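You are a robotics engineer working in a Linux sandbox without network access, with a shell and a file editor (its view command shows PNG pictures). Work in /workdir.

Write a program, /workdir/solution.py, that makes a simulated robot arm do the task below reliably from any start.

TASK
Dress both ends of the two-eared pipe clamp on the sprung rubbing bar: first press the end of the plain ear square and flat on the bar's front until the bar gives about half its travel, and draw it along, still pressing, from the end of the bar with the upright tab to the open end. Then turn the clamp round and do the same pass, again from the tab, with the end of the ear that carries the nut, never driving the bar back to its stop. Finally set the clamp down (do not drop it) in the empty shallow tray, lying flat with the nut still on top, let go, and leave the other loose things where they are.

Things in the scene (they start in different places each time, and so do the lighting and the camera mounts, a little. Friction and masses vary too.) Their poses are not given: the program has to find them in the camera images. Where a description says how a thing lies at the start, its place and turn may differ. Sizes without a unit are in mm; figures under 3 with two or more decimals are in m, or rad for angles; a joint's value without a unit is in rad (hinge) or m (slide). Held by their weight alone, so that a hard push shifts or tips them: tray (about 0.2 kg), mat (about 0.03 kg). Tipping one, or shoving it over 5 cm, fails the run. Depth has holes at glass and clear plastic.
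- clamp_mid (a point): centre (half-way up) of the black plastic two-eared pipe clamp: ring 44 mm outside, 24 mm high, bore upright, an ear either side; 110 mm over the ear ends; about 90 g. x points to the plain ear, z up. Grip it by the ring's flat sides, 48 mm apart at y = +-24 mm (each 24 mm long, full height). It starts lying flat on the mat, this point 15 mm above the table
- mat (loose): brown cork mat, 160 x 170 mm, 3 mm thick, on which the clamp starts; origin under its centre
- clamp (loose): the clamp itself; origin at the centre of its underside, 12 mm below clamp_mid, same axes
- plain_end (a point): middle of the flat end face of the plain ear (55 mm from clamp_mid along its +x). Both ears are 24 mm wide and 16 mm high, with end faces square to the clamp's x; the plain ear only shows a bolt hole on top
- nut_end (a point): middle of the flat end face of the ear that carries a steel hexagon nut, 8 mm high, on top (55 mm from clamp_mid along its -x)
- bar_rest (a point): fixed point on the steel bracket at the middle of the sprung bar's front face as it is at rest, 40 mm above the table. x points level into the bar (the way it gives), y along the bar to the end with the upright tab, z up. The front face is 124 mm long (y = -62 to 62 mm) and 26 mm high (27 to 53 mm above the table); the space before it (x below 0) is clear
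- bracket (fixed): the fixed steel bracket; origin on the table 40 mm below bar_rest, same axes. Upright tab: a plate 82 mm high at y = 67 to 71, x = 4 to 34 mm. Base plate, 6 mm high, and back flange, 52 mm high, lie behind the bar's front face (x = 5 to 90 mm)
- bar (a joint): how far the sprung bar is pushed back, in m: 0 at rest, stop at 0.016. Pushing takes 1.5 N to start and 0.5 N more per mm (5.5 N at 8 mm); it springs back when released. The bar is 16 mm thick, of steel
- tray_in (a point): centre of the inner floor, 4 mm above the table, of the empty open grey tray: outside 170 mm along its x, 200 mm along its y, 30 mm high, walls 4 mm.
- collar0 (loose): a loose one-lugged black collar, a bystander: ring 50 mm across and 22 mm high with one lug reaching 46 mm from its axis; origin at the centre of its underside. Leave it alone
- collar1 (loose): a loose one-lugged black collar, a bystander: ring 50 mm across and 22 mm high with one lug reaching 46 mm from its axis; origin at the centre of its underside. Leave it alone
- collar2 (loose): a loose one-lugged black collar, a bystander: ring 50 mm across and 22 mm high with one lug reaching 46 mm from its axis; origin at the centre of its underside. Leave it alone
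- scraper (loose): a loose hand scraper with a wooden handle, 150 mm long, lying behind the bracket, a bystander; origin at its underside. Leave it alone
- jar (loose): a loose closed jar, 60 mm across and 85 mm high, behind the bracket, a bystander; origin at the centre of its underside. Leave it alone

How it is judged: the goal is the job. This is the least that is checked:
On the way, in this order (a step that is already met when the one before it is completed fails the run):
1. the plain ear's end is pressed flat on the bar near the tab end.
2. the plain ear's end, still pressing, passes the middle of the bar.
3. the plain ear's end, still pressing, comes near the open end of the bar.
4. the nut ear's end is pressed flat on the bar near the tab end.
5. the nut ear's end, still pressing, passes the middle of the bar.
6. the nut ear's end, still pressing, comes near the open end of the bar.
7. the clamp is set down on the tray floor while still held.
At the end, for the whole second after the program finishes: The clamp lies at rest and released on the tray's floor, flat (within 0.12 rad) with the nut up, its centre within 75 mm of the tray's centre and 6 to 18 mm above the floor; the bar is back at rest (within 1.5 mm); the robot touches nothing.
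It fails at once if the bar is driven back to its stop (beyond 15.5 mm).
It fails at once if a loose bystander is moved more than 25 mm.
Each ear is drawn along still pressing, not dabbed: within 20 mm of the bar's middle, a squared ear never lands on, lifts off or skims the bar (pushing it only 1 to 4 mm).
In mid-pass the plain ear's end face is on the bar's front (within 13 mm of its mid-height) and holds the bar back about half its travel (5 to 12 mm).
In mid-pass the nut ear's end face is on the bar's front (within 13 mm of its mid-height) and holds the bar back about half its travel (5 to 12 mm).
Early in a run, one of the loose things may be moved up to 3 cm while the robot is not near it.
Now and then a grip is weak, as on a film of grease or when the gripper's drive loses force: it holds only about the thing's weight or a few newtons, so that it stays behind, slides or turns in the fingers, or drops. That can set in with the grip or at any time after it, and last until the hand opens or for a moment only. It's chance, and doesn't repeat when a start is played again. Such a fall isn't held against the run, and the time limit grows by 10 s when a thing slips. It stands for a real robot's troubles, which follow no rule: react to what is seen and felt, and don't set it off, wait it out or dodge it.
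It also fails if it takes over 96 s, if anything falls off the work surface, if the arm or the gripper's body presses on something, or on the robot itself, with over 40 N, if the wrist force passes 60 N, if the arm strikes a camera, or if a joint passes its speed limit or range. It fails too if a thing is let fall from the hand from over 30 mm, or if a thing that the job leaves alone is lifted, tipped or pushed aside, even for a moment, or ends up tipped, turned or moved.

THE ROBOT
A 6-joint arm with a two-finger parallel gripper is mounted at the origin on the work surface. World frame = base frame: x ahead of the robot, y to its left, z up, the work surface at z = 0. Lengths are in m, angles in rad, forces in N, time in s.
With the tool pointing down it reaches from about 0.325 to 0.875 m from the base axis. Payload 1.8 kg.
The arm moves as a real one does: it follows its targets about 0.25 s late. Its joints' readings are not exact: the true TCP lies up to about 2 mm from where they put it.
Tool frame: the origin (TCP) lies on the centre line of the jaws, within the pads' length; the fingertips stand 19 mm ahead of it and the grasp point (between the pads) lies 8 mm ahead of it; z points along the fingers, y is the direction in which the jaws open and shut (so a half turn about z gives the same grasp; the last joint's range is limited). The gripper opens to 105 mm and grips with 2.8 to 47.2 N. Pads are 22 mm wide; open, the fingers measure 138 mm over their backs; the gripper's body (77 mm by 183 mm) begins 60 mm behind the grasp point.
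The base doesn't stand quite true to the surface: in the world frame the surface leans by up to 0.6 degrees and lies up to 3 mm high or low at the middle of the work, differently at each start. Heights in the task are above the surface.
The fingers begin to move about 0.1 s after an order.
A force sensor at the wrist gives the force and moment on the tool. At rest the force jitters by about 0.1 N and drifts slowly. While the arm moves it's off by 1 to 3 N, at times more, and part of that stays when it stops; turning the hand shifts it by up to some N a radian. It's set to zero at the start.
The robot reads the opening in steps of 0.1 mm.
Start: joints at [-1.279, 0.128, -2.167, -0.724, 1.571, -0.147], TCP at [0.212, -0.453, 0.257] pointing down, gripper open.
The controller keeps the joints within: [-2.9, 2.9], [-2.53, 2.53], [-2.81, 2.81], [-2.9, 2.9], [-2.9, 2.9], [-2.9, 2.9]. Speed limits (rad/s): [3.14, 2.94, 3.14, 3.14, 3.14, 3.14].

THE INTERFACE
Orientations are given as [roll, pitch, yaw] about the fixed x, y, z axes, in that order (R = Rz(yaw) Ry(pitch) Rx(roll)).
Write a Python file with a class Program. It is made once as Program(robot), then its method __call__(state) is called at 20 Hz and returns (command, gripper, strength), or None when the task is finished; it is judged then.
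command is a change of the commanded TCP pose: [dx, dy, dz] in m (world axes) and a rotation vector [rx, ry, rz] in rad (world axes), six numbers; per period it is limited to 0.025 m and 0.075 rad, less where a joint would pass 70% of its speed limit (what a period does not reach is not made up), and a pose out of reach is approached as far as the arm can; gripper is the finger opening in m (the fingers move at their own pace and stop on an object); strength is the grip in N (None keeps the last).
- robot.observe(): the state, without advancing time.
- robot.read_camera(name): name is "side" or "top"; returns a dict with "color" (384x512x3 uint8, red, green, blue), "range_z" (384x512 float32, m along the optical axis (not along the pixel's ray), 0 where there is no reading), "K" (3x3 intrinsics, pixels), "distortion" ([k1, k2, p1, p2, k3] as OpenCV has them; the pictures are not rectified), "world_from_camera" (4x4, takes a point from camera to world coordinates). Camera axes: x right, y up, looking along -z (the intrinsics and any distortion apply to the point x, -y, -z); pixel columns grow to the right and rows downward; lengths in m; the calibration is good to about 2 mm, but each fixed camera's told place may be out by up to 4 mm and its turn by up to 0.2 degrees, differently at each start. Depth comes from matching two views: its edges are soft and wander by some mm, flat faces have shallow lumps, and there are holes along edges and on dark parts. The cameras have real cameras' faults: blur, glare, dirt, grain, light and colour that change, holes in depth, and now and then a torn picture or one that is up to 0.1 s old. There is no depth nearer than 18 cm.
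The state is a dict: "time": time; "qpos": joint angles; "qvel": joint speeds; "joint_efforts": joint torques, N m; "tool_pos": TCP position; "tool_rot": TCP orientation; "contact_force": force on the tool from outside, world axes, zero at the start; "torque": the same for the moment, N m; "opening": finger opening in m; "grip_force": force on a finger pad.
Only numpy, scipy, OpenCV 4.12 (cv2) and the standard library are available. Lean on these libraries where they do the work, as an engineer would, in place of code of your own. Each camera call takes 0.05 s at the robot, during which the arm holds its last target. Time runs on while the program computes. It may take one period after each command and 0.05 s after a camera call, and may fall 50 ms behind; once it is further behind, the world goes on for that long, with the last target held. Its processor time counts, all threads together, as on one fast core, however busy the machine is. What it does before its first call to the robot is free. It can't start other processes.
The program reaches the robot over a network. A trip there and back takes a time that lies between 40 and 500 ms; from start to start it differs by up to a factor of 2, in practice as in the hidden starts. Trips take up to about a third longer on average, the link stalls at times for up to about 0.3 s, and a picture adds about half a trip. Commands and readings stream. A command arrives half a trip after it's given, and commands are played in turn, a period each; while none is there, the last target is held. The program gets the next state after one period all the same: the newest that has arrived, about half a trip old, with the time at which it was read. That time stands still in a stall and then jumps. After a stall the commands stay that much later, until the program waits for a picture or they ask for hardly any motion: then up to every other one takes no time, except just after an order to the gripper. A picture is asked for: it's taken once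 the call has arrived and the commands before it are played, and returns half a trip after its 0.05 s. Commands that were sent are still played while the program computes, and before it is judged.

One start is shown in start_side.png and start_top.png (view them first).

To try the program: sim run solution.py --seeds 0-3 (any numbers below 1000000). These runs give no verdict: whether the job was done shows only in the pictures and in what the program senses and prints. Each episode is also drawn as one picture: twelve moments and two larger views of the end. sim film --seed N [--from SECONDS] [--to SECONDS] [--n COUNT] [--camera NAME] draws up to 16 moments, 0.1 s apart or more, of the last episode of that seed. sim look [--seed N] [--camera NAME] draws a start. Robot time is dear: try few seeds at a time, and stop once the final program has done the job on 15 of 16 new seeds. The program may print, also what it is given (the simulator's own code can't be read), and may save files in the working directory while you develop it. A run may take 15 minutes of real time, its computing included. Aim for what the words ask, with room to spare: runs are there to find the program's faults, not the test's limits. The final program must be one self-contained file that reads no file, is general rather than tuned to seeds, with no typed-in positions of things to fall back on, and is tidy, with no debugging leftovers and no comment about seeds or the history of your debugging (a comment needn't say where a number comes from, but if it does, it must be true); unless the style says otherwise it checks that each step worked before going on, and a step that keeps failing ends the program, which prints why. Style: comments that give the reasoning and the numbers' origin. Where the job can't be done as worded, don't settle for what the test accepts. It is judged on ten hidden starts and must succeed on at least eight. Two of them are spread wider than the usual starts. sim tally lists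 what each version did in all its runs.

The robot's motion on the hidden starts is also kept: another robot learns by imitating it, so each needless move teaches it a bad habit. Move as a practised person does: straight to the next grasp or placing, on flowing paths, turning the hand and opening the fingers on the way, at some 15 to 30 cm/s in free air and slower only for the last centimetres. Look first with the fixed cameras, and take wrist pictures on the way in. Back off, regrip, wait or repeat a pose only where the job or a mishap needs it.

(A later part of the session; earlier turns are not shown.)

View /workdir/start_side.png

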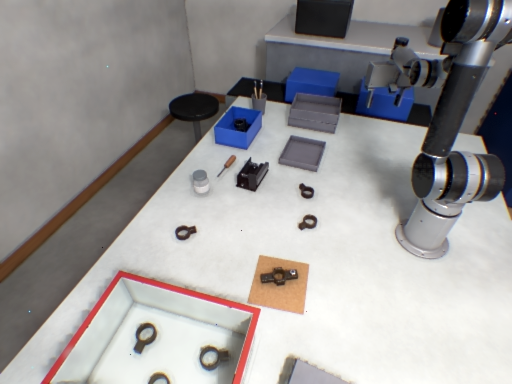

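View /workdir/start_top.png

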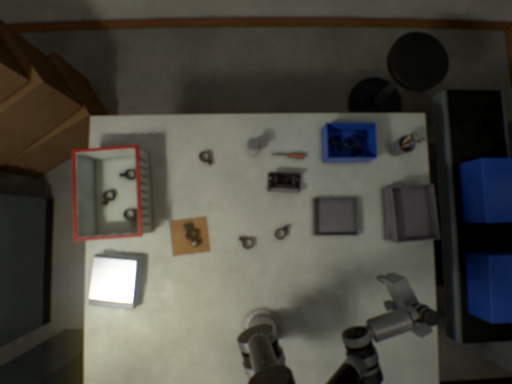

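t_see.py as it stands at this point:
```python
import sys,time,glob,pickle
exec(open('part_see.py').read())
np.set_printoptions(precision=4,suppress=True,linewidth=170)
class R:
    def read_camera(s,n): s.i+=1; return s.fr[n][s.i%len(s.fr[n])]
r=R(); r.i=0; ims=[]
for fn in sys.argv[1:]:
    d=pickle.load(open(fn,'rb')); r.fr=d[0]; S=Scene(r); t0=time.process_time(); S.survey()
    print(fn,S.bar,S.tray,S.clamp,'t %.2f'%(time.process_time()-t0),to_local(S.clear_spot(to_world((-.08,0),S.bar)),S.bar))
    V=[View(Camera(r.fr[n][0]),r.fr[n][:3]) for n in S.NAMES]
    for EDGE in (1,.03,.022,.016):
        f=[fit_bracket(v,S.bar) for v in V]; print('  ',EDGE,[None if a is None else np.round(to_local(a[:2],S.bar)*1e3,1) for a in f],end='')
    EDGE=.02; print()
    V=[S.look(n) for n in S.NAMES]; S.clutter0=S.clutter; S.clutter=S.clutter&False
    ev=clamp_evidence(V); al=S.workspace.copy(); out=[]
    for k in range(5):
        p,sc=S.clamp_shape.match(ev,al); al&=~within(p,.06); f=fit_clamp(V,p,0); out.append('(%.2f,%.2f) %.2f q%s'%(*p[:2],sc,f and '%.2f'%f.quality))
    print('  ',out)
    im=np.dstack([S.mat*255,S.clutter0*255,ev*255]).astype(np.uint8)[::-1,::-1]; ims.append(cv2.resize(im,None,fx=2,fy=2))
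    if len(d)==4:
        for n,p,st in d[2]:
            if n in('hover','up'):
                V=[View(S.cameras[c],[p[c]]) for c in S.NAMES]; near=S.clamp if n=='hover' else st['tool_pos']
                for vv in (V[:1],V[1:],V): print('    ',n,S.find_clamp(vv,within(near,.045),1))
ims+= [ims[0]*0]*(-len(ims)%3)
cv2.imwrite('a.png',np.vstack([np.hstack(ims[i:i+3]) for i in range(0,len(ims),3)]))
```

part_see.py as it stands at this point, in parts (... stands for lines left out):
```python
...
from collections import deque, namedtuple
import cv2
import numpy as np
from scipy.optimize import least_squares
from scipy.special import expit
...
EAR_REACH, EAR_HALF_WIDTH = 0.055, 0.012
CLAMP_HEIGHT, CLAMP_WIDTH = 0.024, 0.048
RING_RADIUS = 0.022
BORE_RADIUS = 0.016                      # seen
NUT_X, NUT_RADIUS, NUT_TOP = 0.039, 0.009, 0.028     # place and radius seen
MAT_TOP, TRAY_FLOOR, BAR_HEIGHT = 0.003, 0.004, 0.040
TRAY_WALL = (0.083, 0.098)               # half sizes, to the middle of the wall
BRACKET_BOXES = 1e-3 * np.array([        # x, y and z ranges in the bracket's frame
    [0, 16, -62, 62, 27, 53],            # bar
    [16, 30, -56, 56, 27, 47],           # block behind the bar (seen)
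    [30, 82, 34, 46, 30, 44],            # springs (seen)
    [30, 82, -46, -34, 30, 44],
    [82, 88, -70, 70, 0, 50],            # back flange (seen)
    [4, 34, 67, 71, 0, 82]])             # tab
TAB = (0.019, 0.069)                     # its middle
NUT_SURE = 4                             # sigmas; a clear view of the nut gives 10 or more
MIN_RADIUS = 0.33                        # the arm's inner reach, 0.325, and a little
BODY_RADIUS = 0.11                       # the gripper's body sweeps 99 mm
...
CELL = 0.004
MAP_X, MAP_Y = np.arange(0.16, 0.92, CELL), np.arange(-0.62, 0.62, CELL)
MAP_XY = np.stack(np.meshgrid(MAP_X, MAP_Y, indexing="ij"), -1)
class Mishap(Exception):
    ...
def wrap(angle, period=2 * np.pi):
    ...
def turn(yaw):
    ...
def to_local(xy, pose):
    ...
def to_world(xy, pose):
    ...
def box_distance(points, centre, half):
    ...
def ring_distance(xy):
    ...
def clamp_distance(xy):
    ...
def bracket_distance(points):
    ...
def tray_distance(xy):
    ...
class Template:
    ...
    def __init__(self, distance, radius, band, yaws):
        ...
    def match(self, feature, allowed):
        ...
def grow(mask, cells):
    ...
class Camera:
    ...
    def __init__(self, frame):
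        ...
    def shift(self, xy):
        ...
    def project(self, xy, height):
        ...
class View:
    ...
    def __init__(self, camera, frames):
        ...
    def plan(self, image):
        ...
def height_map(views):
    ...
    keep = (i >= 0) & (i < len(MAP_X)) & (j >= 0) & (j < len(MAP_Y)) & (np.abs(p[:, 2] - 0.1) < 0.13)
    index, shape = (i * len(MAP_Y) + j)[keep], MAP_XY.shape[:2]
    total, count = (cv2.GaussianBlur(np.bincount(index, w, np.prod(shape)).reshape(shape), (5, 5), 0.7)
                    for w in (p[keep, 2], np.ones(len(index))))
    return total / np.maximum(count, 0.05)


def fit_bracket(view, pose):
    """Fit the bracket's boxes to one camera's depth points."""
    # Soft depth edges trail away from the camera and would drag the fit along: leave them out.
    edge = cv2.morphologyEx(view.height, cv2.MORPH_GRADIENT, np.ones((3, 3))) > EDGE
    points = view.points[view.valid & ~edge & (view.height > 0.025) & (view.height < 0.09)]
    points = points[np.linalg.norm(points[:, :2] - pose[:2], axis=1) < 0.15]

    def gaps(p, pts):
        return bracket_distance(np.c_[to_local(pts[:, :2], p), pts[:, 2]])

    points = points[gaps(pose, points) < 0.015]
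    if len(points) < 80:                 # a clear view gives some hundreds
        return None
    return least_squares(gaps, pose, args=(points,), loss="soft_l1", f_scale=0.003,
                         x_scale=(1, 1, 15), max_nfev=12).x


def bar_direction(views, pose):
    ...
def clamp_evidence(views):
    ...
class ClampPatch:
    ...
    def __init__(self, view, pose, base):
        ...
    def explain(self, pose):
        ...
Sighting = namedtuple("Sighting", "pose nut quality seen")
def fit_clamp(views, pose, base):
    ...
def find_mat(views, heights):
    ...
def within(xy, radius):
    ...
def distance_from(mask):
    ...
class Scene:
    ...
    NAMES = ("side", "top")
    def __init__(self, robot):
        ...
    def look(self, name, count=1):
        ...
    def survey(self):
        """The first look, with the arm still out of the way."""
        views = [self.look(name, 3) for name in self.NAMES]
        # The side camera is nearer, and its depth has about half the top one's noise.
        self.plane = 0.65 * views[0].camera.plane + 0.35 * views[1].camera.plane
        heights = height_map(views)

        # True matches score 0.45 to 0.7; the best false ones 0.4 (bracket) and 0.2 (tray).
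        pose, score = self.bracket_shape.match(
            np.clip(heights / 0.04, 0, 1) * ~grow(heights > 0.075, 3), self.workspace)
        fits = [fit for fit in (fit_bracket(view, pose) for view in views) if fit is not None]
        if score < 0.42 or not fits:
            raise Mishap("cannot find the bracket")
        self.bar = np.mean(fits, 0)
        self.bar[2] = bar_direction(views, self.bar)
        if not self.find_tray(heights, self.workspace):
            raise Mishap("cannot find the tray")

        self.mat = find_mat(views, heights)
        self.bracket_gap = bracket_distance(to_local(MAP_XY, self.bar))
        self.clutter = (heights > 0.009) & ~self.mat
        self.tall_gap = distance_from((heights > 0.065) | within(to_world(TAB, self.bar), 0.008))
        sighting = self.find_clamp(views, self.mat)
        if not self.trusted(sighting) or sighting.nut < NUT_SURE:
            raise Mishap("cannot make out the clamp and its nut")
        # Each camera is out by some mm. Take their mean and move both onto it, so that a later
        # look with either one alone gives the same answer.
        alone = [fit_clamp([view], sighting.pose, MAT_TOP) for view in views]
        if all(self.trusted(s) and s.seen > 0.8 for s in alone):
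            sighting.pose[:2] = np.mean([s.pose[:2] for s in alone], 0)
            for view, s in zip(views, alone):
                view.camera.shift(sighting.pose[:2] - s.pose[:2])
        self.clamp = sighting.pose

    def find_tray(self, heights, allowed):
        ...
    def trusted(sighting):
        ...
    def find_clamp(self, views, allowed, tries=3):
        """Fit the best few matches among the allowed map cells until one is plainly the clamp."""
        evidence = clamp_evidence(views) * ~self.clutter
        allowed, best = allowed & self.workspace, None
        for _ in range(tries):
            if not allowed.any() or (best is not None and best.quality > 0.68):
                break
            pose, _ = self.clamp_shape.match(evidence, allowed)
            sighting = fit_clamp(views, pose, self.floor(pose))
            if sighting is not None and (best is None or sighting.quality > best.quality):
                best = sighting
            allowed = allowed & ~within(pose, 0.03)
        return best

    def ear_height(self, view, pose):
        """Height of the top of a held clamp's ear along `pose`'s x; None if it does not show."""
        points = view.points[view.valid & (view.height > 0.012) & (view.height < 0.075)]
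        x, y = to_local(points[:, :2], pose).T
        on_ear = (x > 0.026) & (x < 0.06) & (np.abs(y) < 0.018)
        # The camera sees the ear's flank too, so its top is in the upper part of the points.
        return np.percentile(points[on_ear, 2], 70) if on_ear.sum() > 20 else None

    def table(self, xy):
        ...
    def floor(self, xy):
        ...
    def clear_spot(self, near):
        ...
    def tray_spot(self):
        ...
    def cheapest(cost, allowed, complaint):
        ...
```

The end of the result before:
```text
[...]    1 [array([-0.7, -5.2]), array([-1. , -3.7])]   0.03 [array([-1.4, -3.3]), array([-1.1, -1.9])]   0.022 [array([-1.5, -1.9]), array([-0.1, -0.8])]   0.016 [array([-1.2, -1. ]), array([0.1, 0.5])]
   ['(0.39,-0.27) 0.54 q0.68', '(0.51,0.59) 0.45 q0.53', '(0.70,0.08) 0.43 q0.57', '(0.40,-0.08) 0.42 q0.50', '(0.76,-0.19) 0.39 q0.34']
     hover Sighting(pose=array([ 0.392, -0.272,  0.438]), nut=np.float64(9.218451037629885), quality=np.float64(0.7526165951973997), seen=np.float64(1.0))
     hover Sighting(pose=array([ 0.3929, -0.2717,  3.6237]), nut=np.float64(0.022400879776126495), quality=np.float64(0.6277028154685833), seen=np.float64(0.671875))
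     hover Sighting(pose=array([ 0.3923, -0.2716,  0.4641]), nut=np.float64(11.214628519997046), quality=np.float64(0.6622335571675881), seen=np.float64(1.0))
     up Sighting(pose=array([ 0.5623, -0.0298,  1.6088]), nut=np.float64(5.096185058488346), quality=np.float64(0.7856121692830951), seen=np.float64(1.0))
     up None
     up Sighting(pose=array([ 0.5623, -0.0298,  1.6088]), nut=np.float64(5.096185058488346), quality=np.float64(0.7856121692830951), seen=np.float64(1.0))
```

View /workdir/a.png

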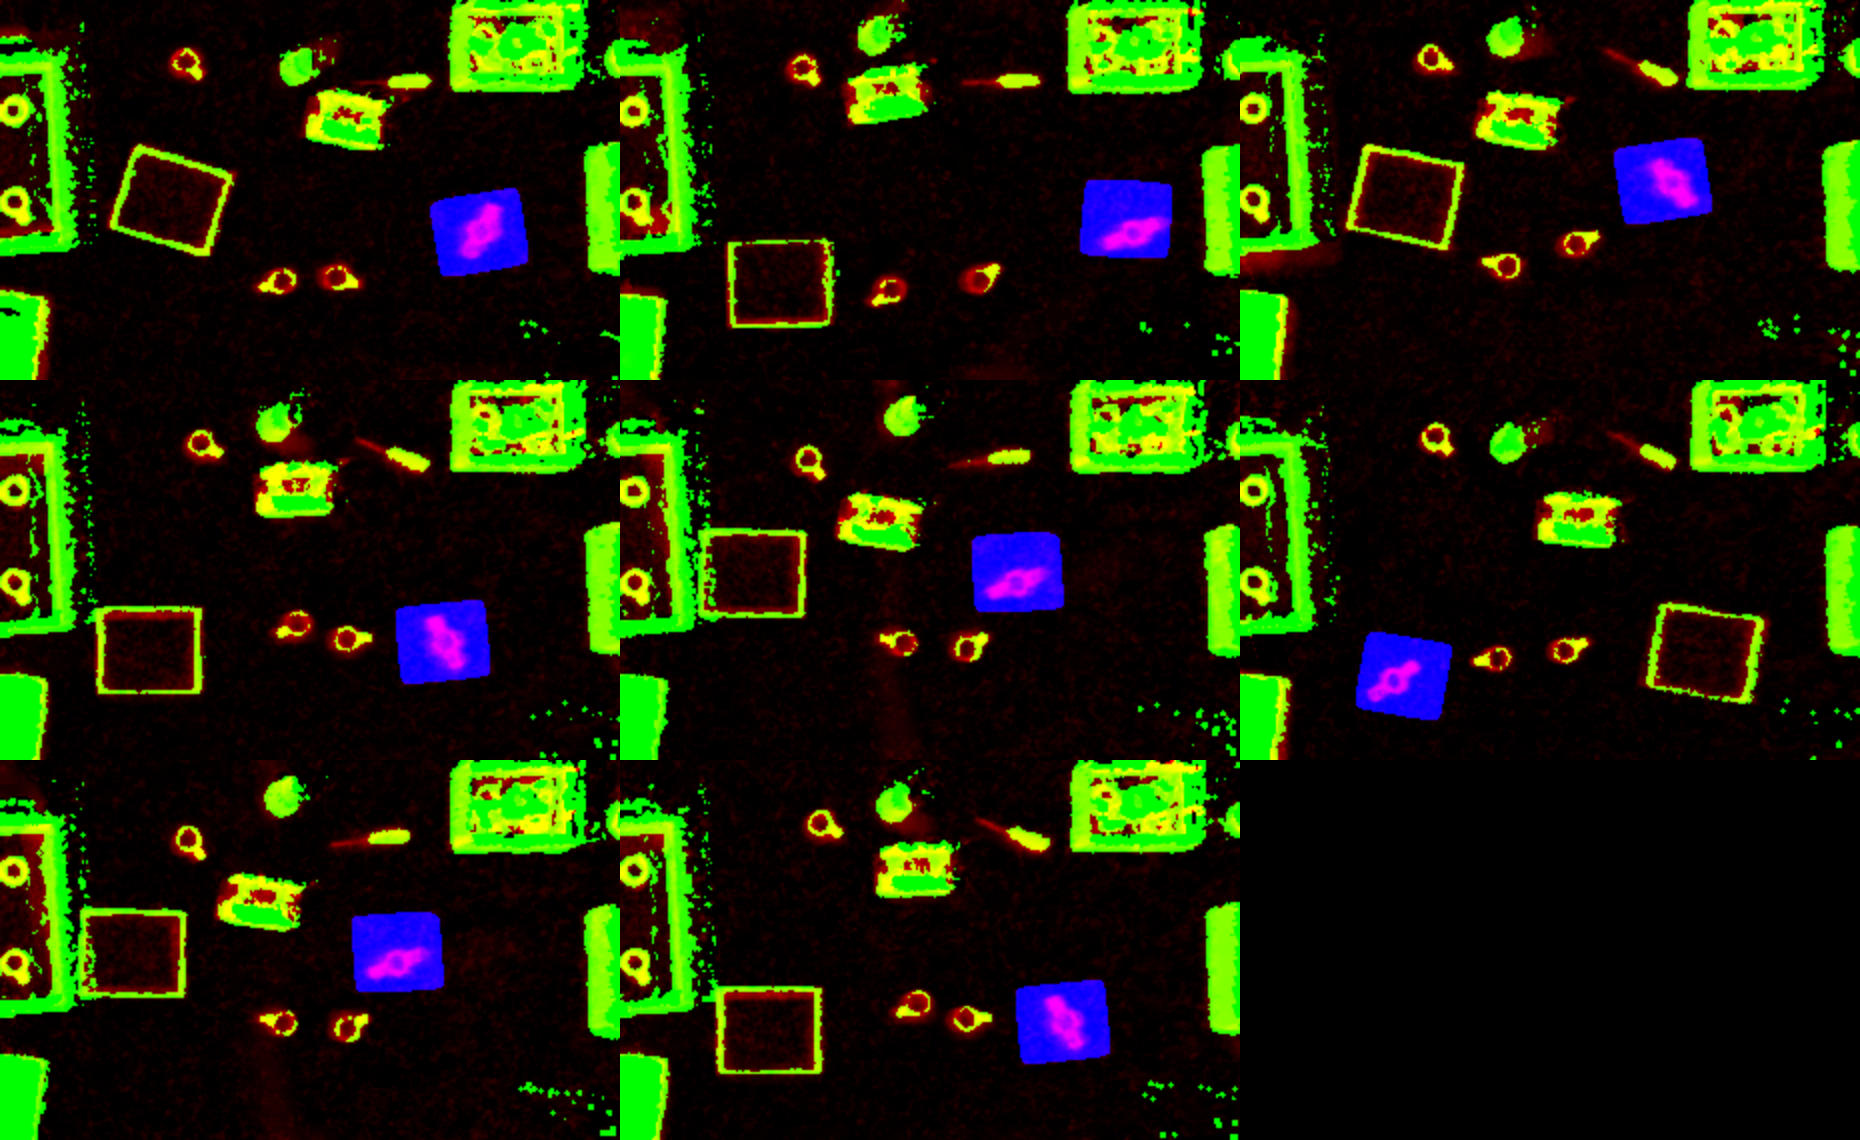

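```bash
cd /workdir; python3 - <<'E'
s=open('part_see.py').read()
s=s.replace('EDGE=0.02\n','')
s=s.replace('''def fit_bracket(view, pose):
    """Fit the bracket's boxes to one camera's depth points."""
    # Soft depth edges trail away from the camera and would drag the fit along: leave them out.
    edge = cv2.morphologyEx(view.height, cv2.MORPH_GRADIENT, np.ones((3, 3))) > EDGE
    points = view.points[view.valid & ~edge & (view.height > 0.025) & (view.height < 0.09)]
''','''def fit_bracket(view, pose, slanted):
    """Fit the bracket's boxes to one camera's depth points."""
    use = view.valid & (view.height > 0.025) & (view.height < 0.09)
    if slanted:      # soft depth edges then trail off to one side and would drag the fit along
        use &= cv2.morphologyEx(view.height, cv2.MORPH_GRADIENT, np.ones((3, 3))) < 0.022
    points = view.points[use]
''')
s=s.replace('''        fits = [fit for fit in (fit_bracket(view, pose) for view in views) if fit is not None]
''','''        fits = [fit_bracket(view, pose, name == "side") for name, view in zip(self.NAMES, views)]
        fits = [fit for fit in fits if fit is not None]
''')
s=s.replace('''        evidence = clamp_evidence(views) * ~self.clutter
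        allowed, best = allowed & self.workspace, None
''','''        # A collar makes a fair half of a clamp, so all that stood about at the start is left out.
        evidence = clamp_evidence(views) * ~grow(self.clutter, 1)
        allowed, best = allowed & self.workspace & (distance_from(self.clutter) > 0.016), None
''')
s=s.replace('''        self.clutter = (heights > 0.009) & ~self.mat
''','''        # Specks of one or two cells are depth noise.
        _, blob, stats, _ = cv2.connectedComponentsWithStats(np.uint8((heights > 0.009) & ~grow(self.mat, 2)))
        self.clutter = (blob > 0) & (stats[blob, cv2.CC_STAT_AREA] > 5)
''').replace("Specks of one or two cells","Specks of a few cells")
s=s.replace('''    def ear_height(''','''    def recheck_clamp(self):
        """Look again from just above the clamp: it may have been moved by up to 30 mm."""
        views = []
        for name in self.NAMES:          # the side camera sees under the hand; mostly it is enough
            views.append(self.look(name))
            sighting = self.find_clamp(views, within(self.clamp, 0.045), tries=1)
            if self.trusted(sighting) and sighting.seen > 0.75:
                break
        if sighting is None:             # hidden by the hand: the guarded descent is the check
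            return
        if not self.trusted(sighting):
            raise Mishap("the clamp is not where it was")
        change = sighting.pose - self.clamp
        change[2] = wrap(change[2], np.pi)       # the nut may be hidden, and is still where it was
        # Smaller changes than these are this one picture's noise.
        if np.hypot(*change[:2]) > 0.003 or abs(change[2]) > 0.05:
            self.clamp = self.clamp + change

    def ear_height(''')
open('part_see.py','w').write(s)
E
cat > part_do.py <<'E'


# ---------------------------------------------------------------- moving
DT = 0.05
FREE_SPEED, LIFT_SPEED, DRAW_SPEED, FEEL_SPEED = 0.25, 0.15, 0.06, 0.02
TURN_SPEED = 1.35            # with the base's own turn, under 70% of the last joint's 3.14 rad/s
RAMP = np.hanning(10)[1:-1]  # speeds rise and fall smoothly over 0.4 s
WRIST_RANGE = 2.84           # the last joint's 2.9 less a margin

FINGERTIP = 0.019            # ahead of the TCP
TIP_CLEARANCE = 0.006        # over the floor when gripping: the pads still cover 18 of the 24 mm
HOVER = 0.088 + FINGERTIP    # fingertips above tab and jar; the side camera sees under the hand
TURN_HOVER = 0.050 + FINGERTIP   # fingertips above nut, collars and tray
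CARRY = 0.048                # clamp's underside: over the 30 mm tray wall, yet a short fall
OPEN, OPEN_NARROW = 0.072, 0.060
GRIP = 35.0                  # firm, as the bar's friction acts on a 55 mm lever

PLAIN, NUT = 1, -1           # each ear by its direction along the clamp's x
BAR_PRELOAD, BAR_RATE = 1.5, 500.0
DEPTH, DEPTH_RANGE = 0.008, (0.005, 0.012)
# The 24 mm wide ear starts wholly on the bar, 11 mm from the tab, and ends flush with the open end.
PASS_START, PASS_END = 0.044, -0.050
STAND_OFF = 0.017            # more than the errors of the seen bar and of the grip together
# The wrist's moment is far steadier in motion than its force. This is moment per push on the
# ear, measured on the bar.
PUSH_LEVER = 0.187
TRIES = 4


def ease(duration):
    """Share of a move done at each period, from 0 to 1."""
    speed = np.convolve(np.ones(max(int(np.ceil(duration / DT)), 1)), RAMP)
    return np.r_[0, np.cumsum(speed)] / speed.sum()


def route(start, goal, share, bar):
    """Hand poses from start to goal: straight, or bowed just enough to miss base and bracket."""
    def slack(poses):
        xy = poses[:, :2]
        return np.c_[np.linalg.norm(xy, axis=1) - (MIN_RADIUS + 0.015),
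                     bracket_distance(to_local(xy, bar)) - (EAR_REACH + 0.025)]

    line = start + share[:, None] * (goal - start)
    sideways = np.outer(4 * share * (1 - share), (start[1] - goal[1], goal[0] - start[0], 0, 0))
    # An end that is itself closer than wanted sets how close the way may come.
    least = np.minimum(slack(line[[0, -1]]).min(0), 0) - 0.001
    for bow in sorted(np.linspace(-0.4, 0.4, 41), key=abs):
        if (slack(line + bow * sideways) >= least).all():
            return line + bow * sideways
    return line


class Program:
    """The job is a generator that yields once a period; it moves `target`, the wanted hand pose."""

    def __init__(self, robot):
        self.robot, self.scene = robot, Scene(robot)
        self.job = self.run()
        self.state = self.hand = self.target = self.sent = None
        self.steps = np.zeros((0, 4))    # the steps of `target` still to come
        self.opening = OPEN
        self.width = None                # finger opening on the clamp, while it is carried
        self.facing = PLAIN              # the ear that lies along the tool's +x
        self.hang = 0.0                  # from the TCP down to the clamp's underside

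    def __call__(self, state):
        self.state = state
        if self.target is None:
            self.target = np.r_[state["tool_pos"], state["tool_rot"][2]]
            self.sent = self.target.copy()
            # The wrist sits beside the plane of the arm; the start pose shows by how much.
            x, y = self.target[:2]
            self.wrist_offset = np.hypot(x, y) * np.sin(np.arctan2(y, x) - state["qpos"][0])
        self.hand = np.r_[state["tool_pos"], self.sent[3] + wrap(state["tool_rot"][2] - self.sent[3])]
        try:
            next(self.job)
        except StopIteration:
            return None
        # Staying inside the controller's limits keeps `sent` equal to its commanded pose.
        wanted, heading = self.target.copy(), self.heading(self.target)
        wanted[3] = np.clip(wanted[3], heading - WRIST_RANGE - 0.02, heading + WRIST_RANGE + 0.02)
        step = wanted - self.sent
        step[:3] *= min(1, 0.018 / (np.linalg.norm(step[:3]) + 1e-9))
        step[3] = np.clip(step[3], -0.072, 0.072)
        self.sent += step
        return np.r_[step[:3], 0, 0, step[3]], self.opening, GRIP

    # ------------------------------------------------------------ the job
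    def run(self):
        try:
            yield from self.persist("survey", self.survey)
            yield from self.persist("plain ear", lambda: self.dress(PLAIN), self.recover)
            yield from self.persist("nut ear", lambda: self.dress(NUT), self.recover)
            yield from self.persist("tray", self.put_away, self.recover)
            print("Done: both ears dressed and the clamp laid in the tray.")
        except Mishap as mishap:
            print(f"Stopped: {mishap}.")

    def persist(self, name, step, remedy=None):
        for attempt in range(TRIES):
            try:
                if attempt and remedy:
                    yield from remedy()
                yield from step()
                return
            except Mishap as mishap:
                reason = mishap
                self.steps = self.steps[:0]
                print(f"{self.state['time']:.1f} s, {name}: {reason}")
        raise Mishap(f"{name} failed {TRIES} times, last because {reason}")

    def survey(self):
        self.scene.survey()
        yield

    def dress(self, ear):
        if self.width is None:
            yield from self.pick(ear, HOVER)
        if self.pass_yaw(ear, self.facing) is None:
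            # Half of the half turn is made before the new grip and half after it. Turning this
            # way leaves the housing on the hand's side facing away from the side camera.
            spot = self.scene.clear_spot(to_world((-0.08, 0), self.scene.bar))
            yield from self.carry(spot, None, self.scene.bar[2] - np.pi / 2)
            yield from self.set_down()
            yield from self.pick(ear, TURN_HOVER)
        yield from self.rub(ear)

    def put_away(self):
        if self.width is None:
            yield from self.pick(None, HOVER)
        spot = self.scene.tray_spot()
        yield from self.carry(spot, CARRY, self.nearest_yaw(spot))
        early = yield from self.set_down()
        yield from self.rise(TURN_HOVER, blend=0)
        yield from self.settle(0.01)
        if early > 0.007:                # it met something before lying flat on the floor
            raise Mishap(f"the clamp touched down {1e3 * early:.0f} mm too high")

    def recover(self):
        """Get back to an open hand and a clamp that lies flat at a known place."""
        carried, self.width = self.width is not None, None
        yield from self.wait(0.3)        # the fingers close on whatever is left between them
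        if carried and self.state["opening"] > 0.01:
            spot = self.scene.clear_spot(self.target)
            yield from self.carry(spot, None, self.nearest_yaw(spot))
            yield from self.set_down()
        yield from self.release()
        yield from self.rise(HOVER, blend=0)
        # Look from here first; if the arm hides the clamp, swing it away from the side camera.
        bearing = np.arctan2(self.target[1], self.target[0])
        for swing in (0, 0.45, 0.9):
            if swing:
                aside = max(bearing - swing, -1.3)
                xy = 0.45 * np.array([np.cos(aside), np.sin(aside)])
                yield from self.move((*xy, 0.2, self.nearest_yaw(xy)), FREE_SPEED)
            yield from self.settle(0.015)
            views = [self.scene.look(name, 3 if swing else 1) for name in self.scene.NAMES]
            sighting = self.scene.find_clamp(views, within(self.scene.clamp, 0.15 + 0.2 * swing))
            if self.scene.trusted(sighting) and sighting.seen > 0.75 and sighting.nut > NUT_SURE:
                self.scene.clamp = sighting.pose
                return
        raise Mishap("the clamp is not to be seen lying flat with its nut up")

    # ------------------------------------------------------------ taking and leaving the clamp
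    def pick(self, ear, hover):
        """Grip the ring's flats, the way round that lets `ear` be brought to the bar."""
        scene = self.scene
        crowded = distance_from(scene.clutter)[within(scene.clamp, CELL)].min() < 0.06
        self.opening = OPEN_NARROW if crowded else OPEN
        yield from self.rise(hover, blend=8)
        yield from self.move(self.grip_pose(ear, hover), FREE_SPEED)
        scene.recheck_clamp()
        above = self.grip_pose(ear, hover)
        if not np.allclose(above, self.target, atol=1e-4):
            yield from self.move(above, LIFT_SPEED, blend=6)

        floor = scene.floor(scene.clamp)
        goal = self.grip_pose(ear, floor + TIP_CLEARANCE + FINGERTIP)
        # Quick down to the nut's height, then slow enough to stop if a finger meets something.
        yield from self.move(goal + (0, 0, 0.025, 0), LIFT_SPEED, blend=9)
        self.begin(goal, 0.06)
        rest, deadline = self.state["contact_force"][2], self.state["time"] + 3
        while self.hand[2] > goal[2] + 0.004 and self.state["time"] < deadline:
            if self.state["contact_force"][2] - rest > 8:
                self.steps = self.steps[:0]
                self.target[2] = self.hand[2] + 0.02
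                raise Mishap("a finger landed on something")
            yield from self.tick()

        self.opening = 0.0
        deadline = self.state["time"] + 1.5
        # Square on the flats the opening is 48 mm; 1 mm more would be a skew of 0.05 rad.
        while not (abs(self.state["opening"] - CLAMP_WIDTH) < 0.001 and self.firm()):
            if self.state["time"] > deadline:
                raise Mishap(f"bad grip: {1e3 * self.state['opening']:.1f} mm, "
                             f"{self.state['grip_force']:.0f} N")
            yield from self.tick()
        yield from self.wait(0.1)
        self.width = self.state["opening"]
        self.hang = self.hand[2] - scene.table(self.hand) - floor

        # A clamp that fell at the bar may have an ear under it: draw it out before lifting.
        if bracket_distance(to_local(self.hand[:2], scene.bar)) < EAR_REACH + 0.01:
            x, y = to_local(self.hand[:2], scene.bar)
            if x < 0:
                out = to_world((-EAR_REACH - STAND_OFF, y), scene.bar)
                yield from self.move((*out, self.target[2] + 0.002, self.target[3]), DRAW_SPEED, blend=4)

    def grip_pose(self, ear, height):
        """Of the two grips a half turn apart, take the one with least turning from here on."""
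        clamp, options = self.scene.clamp, []
        for facing in (PLAIN, NUT):
            yaw = self.reachable_yaw(clamp, clamp[2] + np.pi * (facing == NUT))
            if yaw is not None:
                onward = yaw if ear is None else self.pass_yaw(ear, facing)
                later = 20 if onward is None else abs(onward - yaw)      # a new grip costs most
                options.append((abs(yaw - self.planned()[3]) + later, yaw, facing))
        _, yaw, self.facing = min(options)
        return np.array([*clamp[:2], self.scene.table(clamp) + height, yaw])

    def carry(self, xy, underside, yaw):
        """Take the clamp to xy, its underside this high (None: any), clear of what is on the way."""
        far = np.linalg.norm(xy - self.planned()[:2]) > 0.1
        # Short hops are in the clear space before the bar and need only be off the table.
        cruise = self.hang + (CARRY if far else 0.025)
        yield from self.rise(cruise, blend=7)
        height = cruise if underside is None else max(cruise, self.hang + underside)
        yield from self.move((*xy, self.scene.table(xy) + height, yaw), FREE_SPEED, blend=5)

    def set_down(self):
        """Lower the clamp until the wrist feels the floor, and let go. Returns how early it did."""
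        place = self.planned()
        floor_z = self.scene.table(place) + self.scene.floor(place) + self.hang
        forces, speed, deadline = deque(maxlen=10), 0.0, self.state["time"] + 6
        while True:
            forces.append(self.state["contact_force"][2])
            gap = self.hand[2] - floor_z
            # Motion puts up to 3 N on the sensor; high up, where it is faster, ask for more.
            if len(forces) > 4 and (min(forces[-1], forces[-2]) - np.median(forces)
                                    > (3 if gap < 0.006 else 6)):
                break
            if self.state["time"] > deadline:
                raise Mishap("felt no floor under the clamp")
            # The arm yields 1 mm to some 5 N and follows 0.3 s late. So slow down towards the
            # floor, and keep the target within a few mm of the hand there.
            speed = min(speed + 0.025, np.clip(2.5 * (self.target[2] - floor_z), 0.015, 0.1))
            lowest = max(self.hand[2] - 0.006 - 0.6 * max(gap, 0), floor_z - 0.016)
            self.target[2] = max(self.target[2] - speed * DT, min(lowest, self.target[2]))
            yield from self.tick()
        self.target[2] = self.hand[2] - 0.001    # rest on the floor without leaning on it
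        yield from self.wait(0.15)
        self.note_clamp()
        yield from self.release()
        return gap

    def release(self):
        self.width, self.opening = None, OPEN
        deadline = self.state["time"] + 2
        while self.state["opening"] < CLAMP_WIDTH + 0.006:
            if self.state["time"] > deadline:
                raise Mishap("the fingers do not open")
            yield from self.tick()

    def firm(self):
        return self.state["grip_force"] > GRIP / 2

    def skewed(self):
        """The clamp cannot turn between the flats without prying the fingers open."""
        return self.state["opening"] > self.width + 0.0012

    def note_clamp(self):
        self.scene.clamp = self.hand[[0, 1, 3]] + (0, 0, np.pi * (self.facing == NUT))

    # ------------------------------------------------------------ the pass along the bar
    def rub(self, ear):
        scene, yaw = self.scene, self.pass_yaw(ear, self.facing)
        if yaw is None:
            raise Mishap("the wrist cannot square this ear to the bar")
        # In contact the arm tends to sag a few mm, so aim 1 mm above the bar's mid-height.
        underside = BAR_HEIGHT + 0.001 - CLAMP_HEIGHT / 2

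        def pose(x, y):      # of the hand, with the ear's end at (x, y) in the bar's frame
            xy = to_world((x - EAR_REACH, y), scene.bar)
            return np.array([*xy, scene.table(xy) + underside + self.hang, yaw])

        yield from self.carry(pose(-STAND_OFF - 0.012, PASS_START)[:2], underside, yaw)
        yield from self.move(pose(-STAND_OFF, PASS_START), 0.08, blend=5)
        try:
            rest = yield from self.press()
            self.check_hold(scene.look("side"))
            yield from self.draw(pose, rest)
            side = scene.look("side")
            self.check_hold(side)
        except Mishap:
            self.steps = self.steps[:0]
            yield from self.back_off(blend=0)
            raise
        if ear == NUT:       # the tray may have been moved since the survey
            scene.find_tray(height_map([side, scene.look("top")]), within(scene.tray, 0.045))
        yield from self.back_off(blend=5)

    def press(self):
        """Feel for the bar and push it back. Returns the sensor's reading without contact."""
        pushes = deque(maxlen=10)
        deadline = self.state["time"] + 6
        while True:
            pushes.append(self.push())
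            x = self.ear_end(self.hand)[0]
            rest = np.median(pushes)
            # The preload makes the touch a step of 1.5 N; take half of that, twice running.
            if len(pushes) > 5 and x > -STAND_OFF and min(pushes[-1], pushes[-2]) - rest > 0.75:
                break
            if x > 0.014 or self.state["time"] > deadline:
                raise Mishap("the ear did not meet the bar")
            # Never more than 7 mm ahead of the hand: however late the readings are, the target
            # is then still short of the full depth when the touch is felt.
            self.advance(np.clip(x + 0.007 - self.ear_end(self.target)[0], 0, FEEL_SPEED * DT))
            yield from self.tick()

        face = x - self.depth(rest)
        while (left := face + DEPTH - self.ear_end(self.planned())[0]) > 1e-5:
            self.advance(min(left, FEEL_SPEED * DT))
            yield from self.tick()
        deadline = self.state["time"] + 2
        while True:
            # If the hand goes on and the bar does not, the clamp is sliding in the fingers.
            if self.ear_end(self.hand)[0] - self.depth(rest) > face + 0.0025:
                raise Mishap("the clamp slid back in the fingers")
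            if self.depth(rest) > DEPTH - 0.002:
                return rest
            if self.state["time"] > deadline:
                raise Mishap("the bar does not give")
            self.hold_depth(rest, face)
            yield from self.tick()

    def draw(self, pose, rest):
        """Draw the ear to the open end, holding the bar's depth by feel."""
        face = self.ear_end(self.hand)[0] - self.depth(rest)
        self.begin(pose(self.ear_end(self.target)[0], PASS_END), DRAW_SPEED)
        fault, deadline = None, self.state["time"] + 6
        while (y := self.ear_end(self.hand)[1]) > PASS_END + 0.005:
            depth = self.depth(rest)
            if self.skewed():
                fault = "the clamp turned in the fingers"
            elif not DEPTH_RANGE[0] < depth < DEPTH_RANGE[1]:
                fault = f"the bar was held back {1e3 * depth:.1f} mm"
            # A spoilt pass is broken off only near the tab; later it is run out to the end, as
            # the ear must not lift off in the middle of the bar.
            if fault and self.ear_end(self.target)[1] > 0.028:
                break
            if self.state["time"] > deadline:
                raise Mishap("the ear stuck on the bar")
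            self.hold_depth(rest, face)
            # Joint friction leaves the hand up to 6 mm low or short in contact: make that up.
            level = pose(0, y)[2]
            self.target[2] = np.clip(self.target[2] + DT * (level - self.hand[2]),
                                     level - 0.005, level + 0.005)
            if not len(self.steps) and self.ear_end(self.target)[1] > PASS_END - 0.008:
                self.target[:2] -= turn(self.scene.bar[2])[:, 1] * 0.01 * DT
            yield from self.tick()
        if fault:
            raise Mishap(fault)

    def hold_depth(self, rest, face):
        """Integral control at 1.2/s, stable with the arm's lag, within 5 mm of the first depth."""
        x = self.ear_end(self.target)[0]
        wanted = x + 1.2 * DT * (DEPTH - self.depth(rest))
        self.advance(np.clip(wanted, face + DEPTH - 0.005, face + DEPTH + 0.005) - x)

    def check_hold(self, side):
        """Check the grip by feel, and by the height of the ear that points away from the bar."""
        if self.skewed() or not self.firm():
            raise Mishap("the grip has gone slack")
        for attempt in range(2):         # one picture may be at fault
            side = self.scene.look("side") if attempt else side
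            hand = self.robot.observe()["tool_pos"]
            height = self.scene.ear_height(side, np.r_[hand[:2], self.scene.bar[2] + np.pi])
            if height is None:
                return
            error = height - (hand[2] - self.scene.table(hand) - self.hang + 0.020)
            if abs(error) < 0.006:
                return
        raise Mishap(f"the clamp has tilted or sunk in the fingers ({1e3 * error:.0f} mm at the ear)")

    def back_off(self, blend):
        goal = self.planned()
        goal[:2] = to_world((-STAND_OFF - 0.008 - EAR_REACH, self.ear_end(goal)[1]), self.scene.bar)
        yield from self.move(goal, 0.1, blend)

    def advance(self, distance):
        self.target[:2] += distance * turn(self.scene.bar[2])[:, 0]

    def ear_end(self, pose):
        """Where the working ear's end is in the bar's frame, with the hand at `pose`."""
        return to_local(pose[:2], self.scene.bar) + (EAR_REACH, 0)

    def push(self):
        return self.state["torque"][:2] @ turn(self.scene.bar[2])[:, 1] / PUSH_LEVER

    def depth(self, rest):
        return max(self.push() - rest - BAR_PRELOAD, 0) / BAR_RATE

    # ------------------------------------------------------------ the wrist's range
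    def heading(self, xy):
        """The hand's yaw at xy with the last joint at zero."""
        return np.arctan2(xy[1], xy[0]) - np.arcsin(self.wrist_offset / np.hypot(xy[0], xy[1]))

    def reachable_yaw(self, xy, direction):
        wrist = wrap(direction - self.heading(xy))
        return self.heading(xy) + wrist if abs(wrist) < WRIST_RANGE else None

    def nearest_yaw(self, xy):
        return np.clip(self.planned()[3], self.heading(xy) - WRIST_RANGE, self.heading(xy) + WRIST_RANGE)

    def pass_yaw(self, ear, facing):
        """The yaw that squares `ear` to the bar, if the wrist can hold it for the whole pass."""
        bar = self.scene.bar
        first, last = (self.reachable_yaw(to_world((-EAR_REACH, y), bar), bar[2] + np.pi * (ear != facing))
                       for y in (PASS_START, PASS_END - 0.008))
        return first if first is not None and last is not None and abs(first - last) < 1 else None

    # ------------------------------------------------------------ motion
    def planned(self):
        """Where the moves under way will end."""
        return self.target + self.steps.sum(0)

    def begin(self, goal, speed):
        """Start a move. It adds to the tail of the one before, which rounds the corner."""
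        start, goal = self.planned(), np.array(goal, float)
        duration = max(np.linalg.norm(goal[:3] - start[:3]) / speed, abs(goal[3] - start[3]) / TURN_SPEED)
        new = np.diff(route(start, goal, ease(duration), self.scene.bar), axis=0)
        short, long = sorted((new, self.steps), key=len)
        long[:len(short)] += short
        self.steps = long

    def move(self, goal, speed, blend=0):
        """Make a move, leaving its last `blend` periods to overlap with what comes next."""
        self.begin(goal, speed)
        while len(self.steps) > blend:
            yield from self.tick()

    def rise(self, height, blend):
        goal = self.planned()
        lift = self.scene.table(goal) + height - goal[2]
        if lift > 0.003:
            yield from self.move(goal + (0, 0, lift, 0), LIFT_SPEED, blend)

    def settle(self, tolerance):
        deadline = self.state["time"] + 1.5
        while np.linalg.norm(self.hand[:3] - self.target[:3]) > tolerance and self.state["time"] < deadline:
            yield from self.tick()

    def wait(self, seconds):
        for _ in range(round(seconds / DT)):
            yield from self.tick()

    def tick(self):
        """One period, with the checks that hold all the time."""
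        if len(self.steps):
            self.target += self.steps[0]
            self.steps = self.steps[1:]
        yield
        if self.width is not None:
            self.note_clamp()
            if self.state["opening"] < self.width - 0.003:
                raise Mishap("the clamp slipped from the fingers")
E
cat > part_log.py <<'E'


import pickle as _pk, sys as _sys
_Base=Program
class _Rob:
    def __init__(s,r,o): s.r=r; s.o=o; s.fr={'top':[],'side':[]}; s.pics=[]
    def observe(s): return s.r.observe()
    def read_camera(s,n):
        f=s.r.read_camera(n)
        if len(s.fr[n])<3: s.fr[n].append(f)
        else: s.pics.append((n,f,s.r.observe(),_sys._getframe(2).f_code.co_name))
        return f
class Program(_Base):
    def __init__(s,robot):
        super().__init__(_Rob(robot,s)); s.log=[]; s.notes=[]; s.rest_=None
        eh=s.scene.ear_height; fc=s.scene.find_clamp
        def e(v,p):
            h=eh(v,p); hand=s.robot.observe()['tool_pos']
            s.notes.append('ear %s'%(None if h is None else round(1e3*(h-(hand[2]-s.scene.table(hand)-s.hang+.02)),1))); return h
        def f(*a,**k):
            r=fc(*a,**k); s.notes.append('see None' if r is None else 'see(%.3f,%.3f,%.2f) n%.0f q%.2f s%.1f'%(*r.pose,r.nut,r.quality,r.seen)); return r
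        s.scene.ear_height=e; s.scene.find_clamp=f; s.passes=[]
    def draw(s,pose,rest):
        s.rest_=rest; s.passes.append([])
        try: yield from super().draw(pose,rest)
        finally: s.rest_=None
    def set_down(s):
        g=yield from super().set_down(); s.notes.append('down %.1f'%(g*1e3)); return g
    def fault(s,out,tag): return out
    def __call__(s,st):
        out=super().__call__(st); g=s.job; names=[]
        while g is not None and getattr(g,'gi_frame',None): names.append(g.gi_code.co_name); g=g.gi_yieldfrom
        names=[n for n in names if n not in('tick','move','wait','run','persist')]
        tag=names[-1] if names else ''
        s.log.append((st,s.sent.copy(),tag))
        if s.rest_ is not None:
            s.passes[-1].append([*s.ear_end(s.hand)*1e3,1e3*(s.hand[2]-s.scene.table(s.hand)-s.hang+.012),s.depth(s.rest_)*1e3,wrap(s.hand[3]-s.scene.bar[2],np.pi)])
        if out is None:
            print('; '.join(s.notes))
            for p in s.passes:
                p=np.array(p)
                if len(p): print('pass y %.0f..%.0f z %.0f..%.0f depth %.1f..%.1f face %.1f>%.1f yawerr %.3f'%(p[0,1],p[-1,1],p[:,2].min(),p[:,2].max(),p[:,3].min(),p[:,3].max(),p[0,0]-p[0,3],p[-1,0]-p[-1,3],abs(p[:,4]).max()))
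            sc=s.scene; fn='/workdir/data/r_%d_%d.pkl'%(s.robot.fr['top'][0]['world_from_camera'][0,3]*1e5,len(s.log))
            print(fn,'bar',np.round(sc.bar,3),'tray',np.round(sc.tray,3),'q6max %.2f'%max(abs(l[0]['qpos'][5]) for l in s.log))
            _pk.dump((s.robot.fr,s.log,s.robot.pics,dict(b=sc.bar,t=sc.tray,pl=sc.plane),0),open(fn,'wb'))
            return None
        return s.fault(out,tag)
E
cat > mk.sh <<'E'
cat part_see.py part_do.py > solution.py; cat solution.py part_log.py > dbg.py
E
sh mk.sh; sim run dbg.py --seeds 0-2
```

```text
seed 0: ran (40.83 s, 0.42 s of it while the program computed)
  peaks (forces smoothed over 0.04 s; joint_speed as a share of its limit): {'wrist_N': 24.73, 'joint_speed': 0.45}
  printed:
    20.3 s, nut ear: the clamp slipped from the fingers
    Done: both ears dressed and the clamp laid in the tray.
    see(0.456,-0.342,5.78) n53 q0.68 s1.0; see(0.456,-0.345,5.77) n18 q0.69 s1.0; ear 3.3; ear -0.6; down -0.1; see(0.555,-0.054,4.51) n19 q0.75 s0.9; see(0.561,-0.055,4.47) n4 q0.81 s0.9; see(0.562,-0.056,4.49) n64 q0.77 s1.0; see(0.562,-0.056,4.47) n22 q0.82 s1.0; ear -0.7; ear -1.7; down -0.4
    pass y 44..-45 z 38..41 depth 6.3..11.2 face -0.2>-1.5 yawerr 0.010
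    pass y 44..-44 z 37..41 depth 6.3..11.6 face -2.7>-3.5 yawerr 0.008
    /workdir/data/r_46784_718.pkl bar [ 0.631 -0.067 -0.178] tray [0.52 0.26 2.88] q6max 1.72
seed 1: ran (34.33 s, 0.15 s of it while the program computed)
  peaks (forces smoothed over 0.04 s; joint_speed as a share of its limit): {'wrist_N': 26.38, 'joint_speed': 0.44}
  printed:
    Done: both ears dressed and the clamp laid in the tray.
    see(0.451,-0.407,1.98) n16 q0.79 s1.0; see(0.452,-0.412,1.97) n1 q0.76 s1.0; ear -0.5; ear 1.7; down -0.1; see(0.606,0.065,4.89) n13 q0.85 s1.0; ear -1.8; ear -1.4; down -1.1
    pass y 43..-45 z 41..42 depth 6.2..9.1 face 1.0>0.1 yawerr 0.008
    pass y 44..-45 z 41..42 depth 6.5..9.2 face 2.6>1.9 yawerr 0.008
    /workdir/data/r_46265_622.pkl bar [0.681 0.077 0.184] tray [0.372 0.288 0.   ] q6max 2.83
seed 2: ran (31.47 s, 0.32 s of it while the program computed)
  peaks (forces smoothed over 0.04 s; joint_speed as a share of its limit): {'wrist_N': 23.94, 'joint_speed': 0.44}
  printed:
    Done: both ears dressed and the clamp laid in the tray.
    see(0.551,-0.246,3.85) n24 q0.72 s1.0; see(0.550,-0.246,3.85) n5 q0.74 s1.0; ear 2.5; ear 2.2; down -0.3; see(0.560,0.077,4.56) n9 q0.86 s1.0; ear -1.2; ear -2.3; down 0.1
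    pass y 45..-44 z 36..42 depth 6.2..11.4 face -9.5>-9.5 yawerr 0.003
    pass y 46..-45 z 36..41 depth 6.2..11.1 face -5.1>-4.4 yawerr 0.005
    /workdir/data/r_46014_558.pkl bar [ 0.63   0.069 -0.158] tray [0.54  0.296 2.967] q6max 1.89
seed 0 drawn, picture: /workdir/pics/film_11_0.png
seed 1 drawn, picture: /workdir/pics/film_11_1.png
seed 2 drawn, picture: /workdir/pics/film_11_2.png
3 run
```

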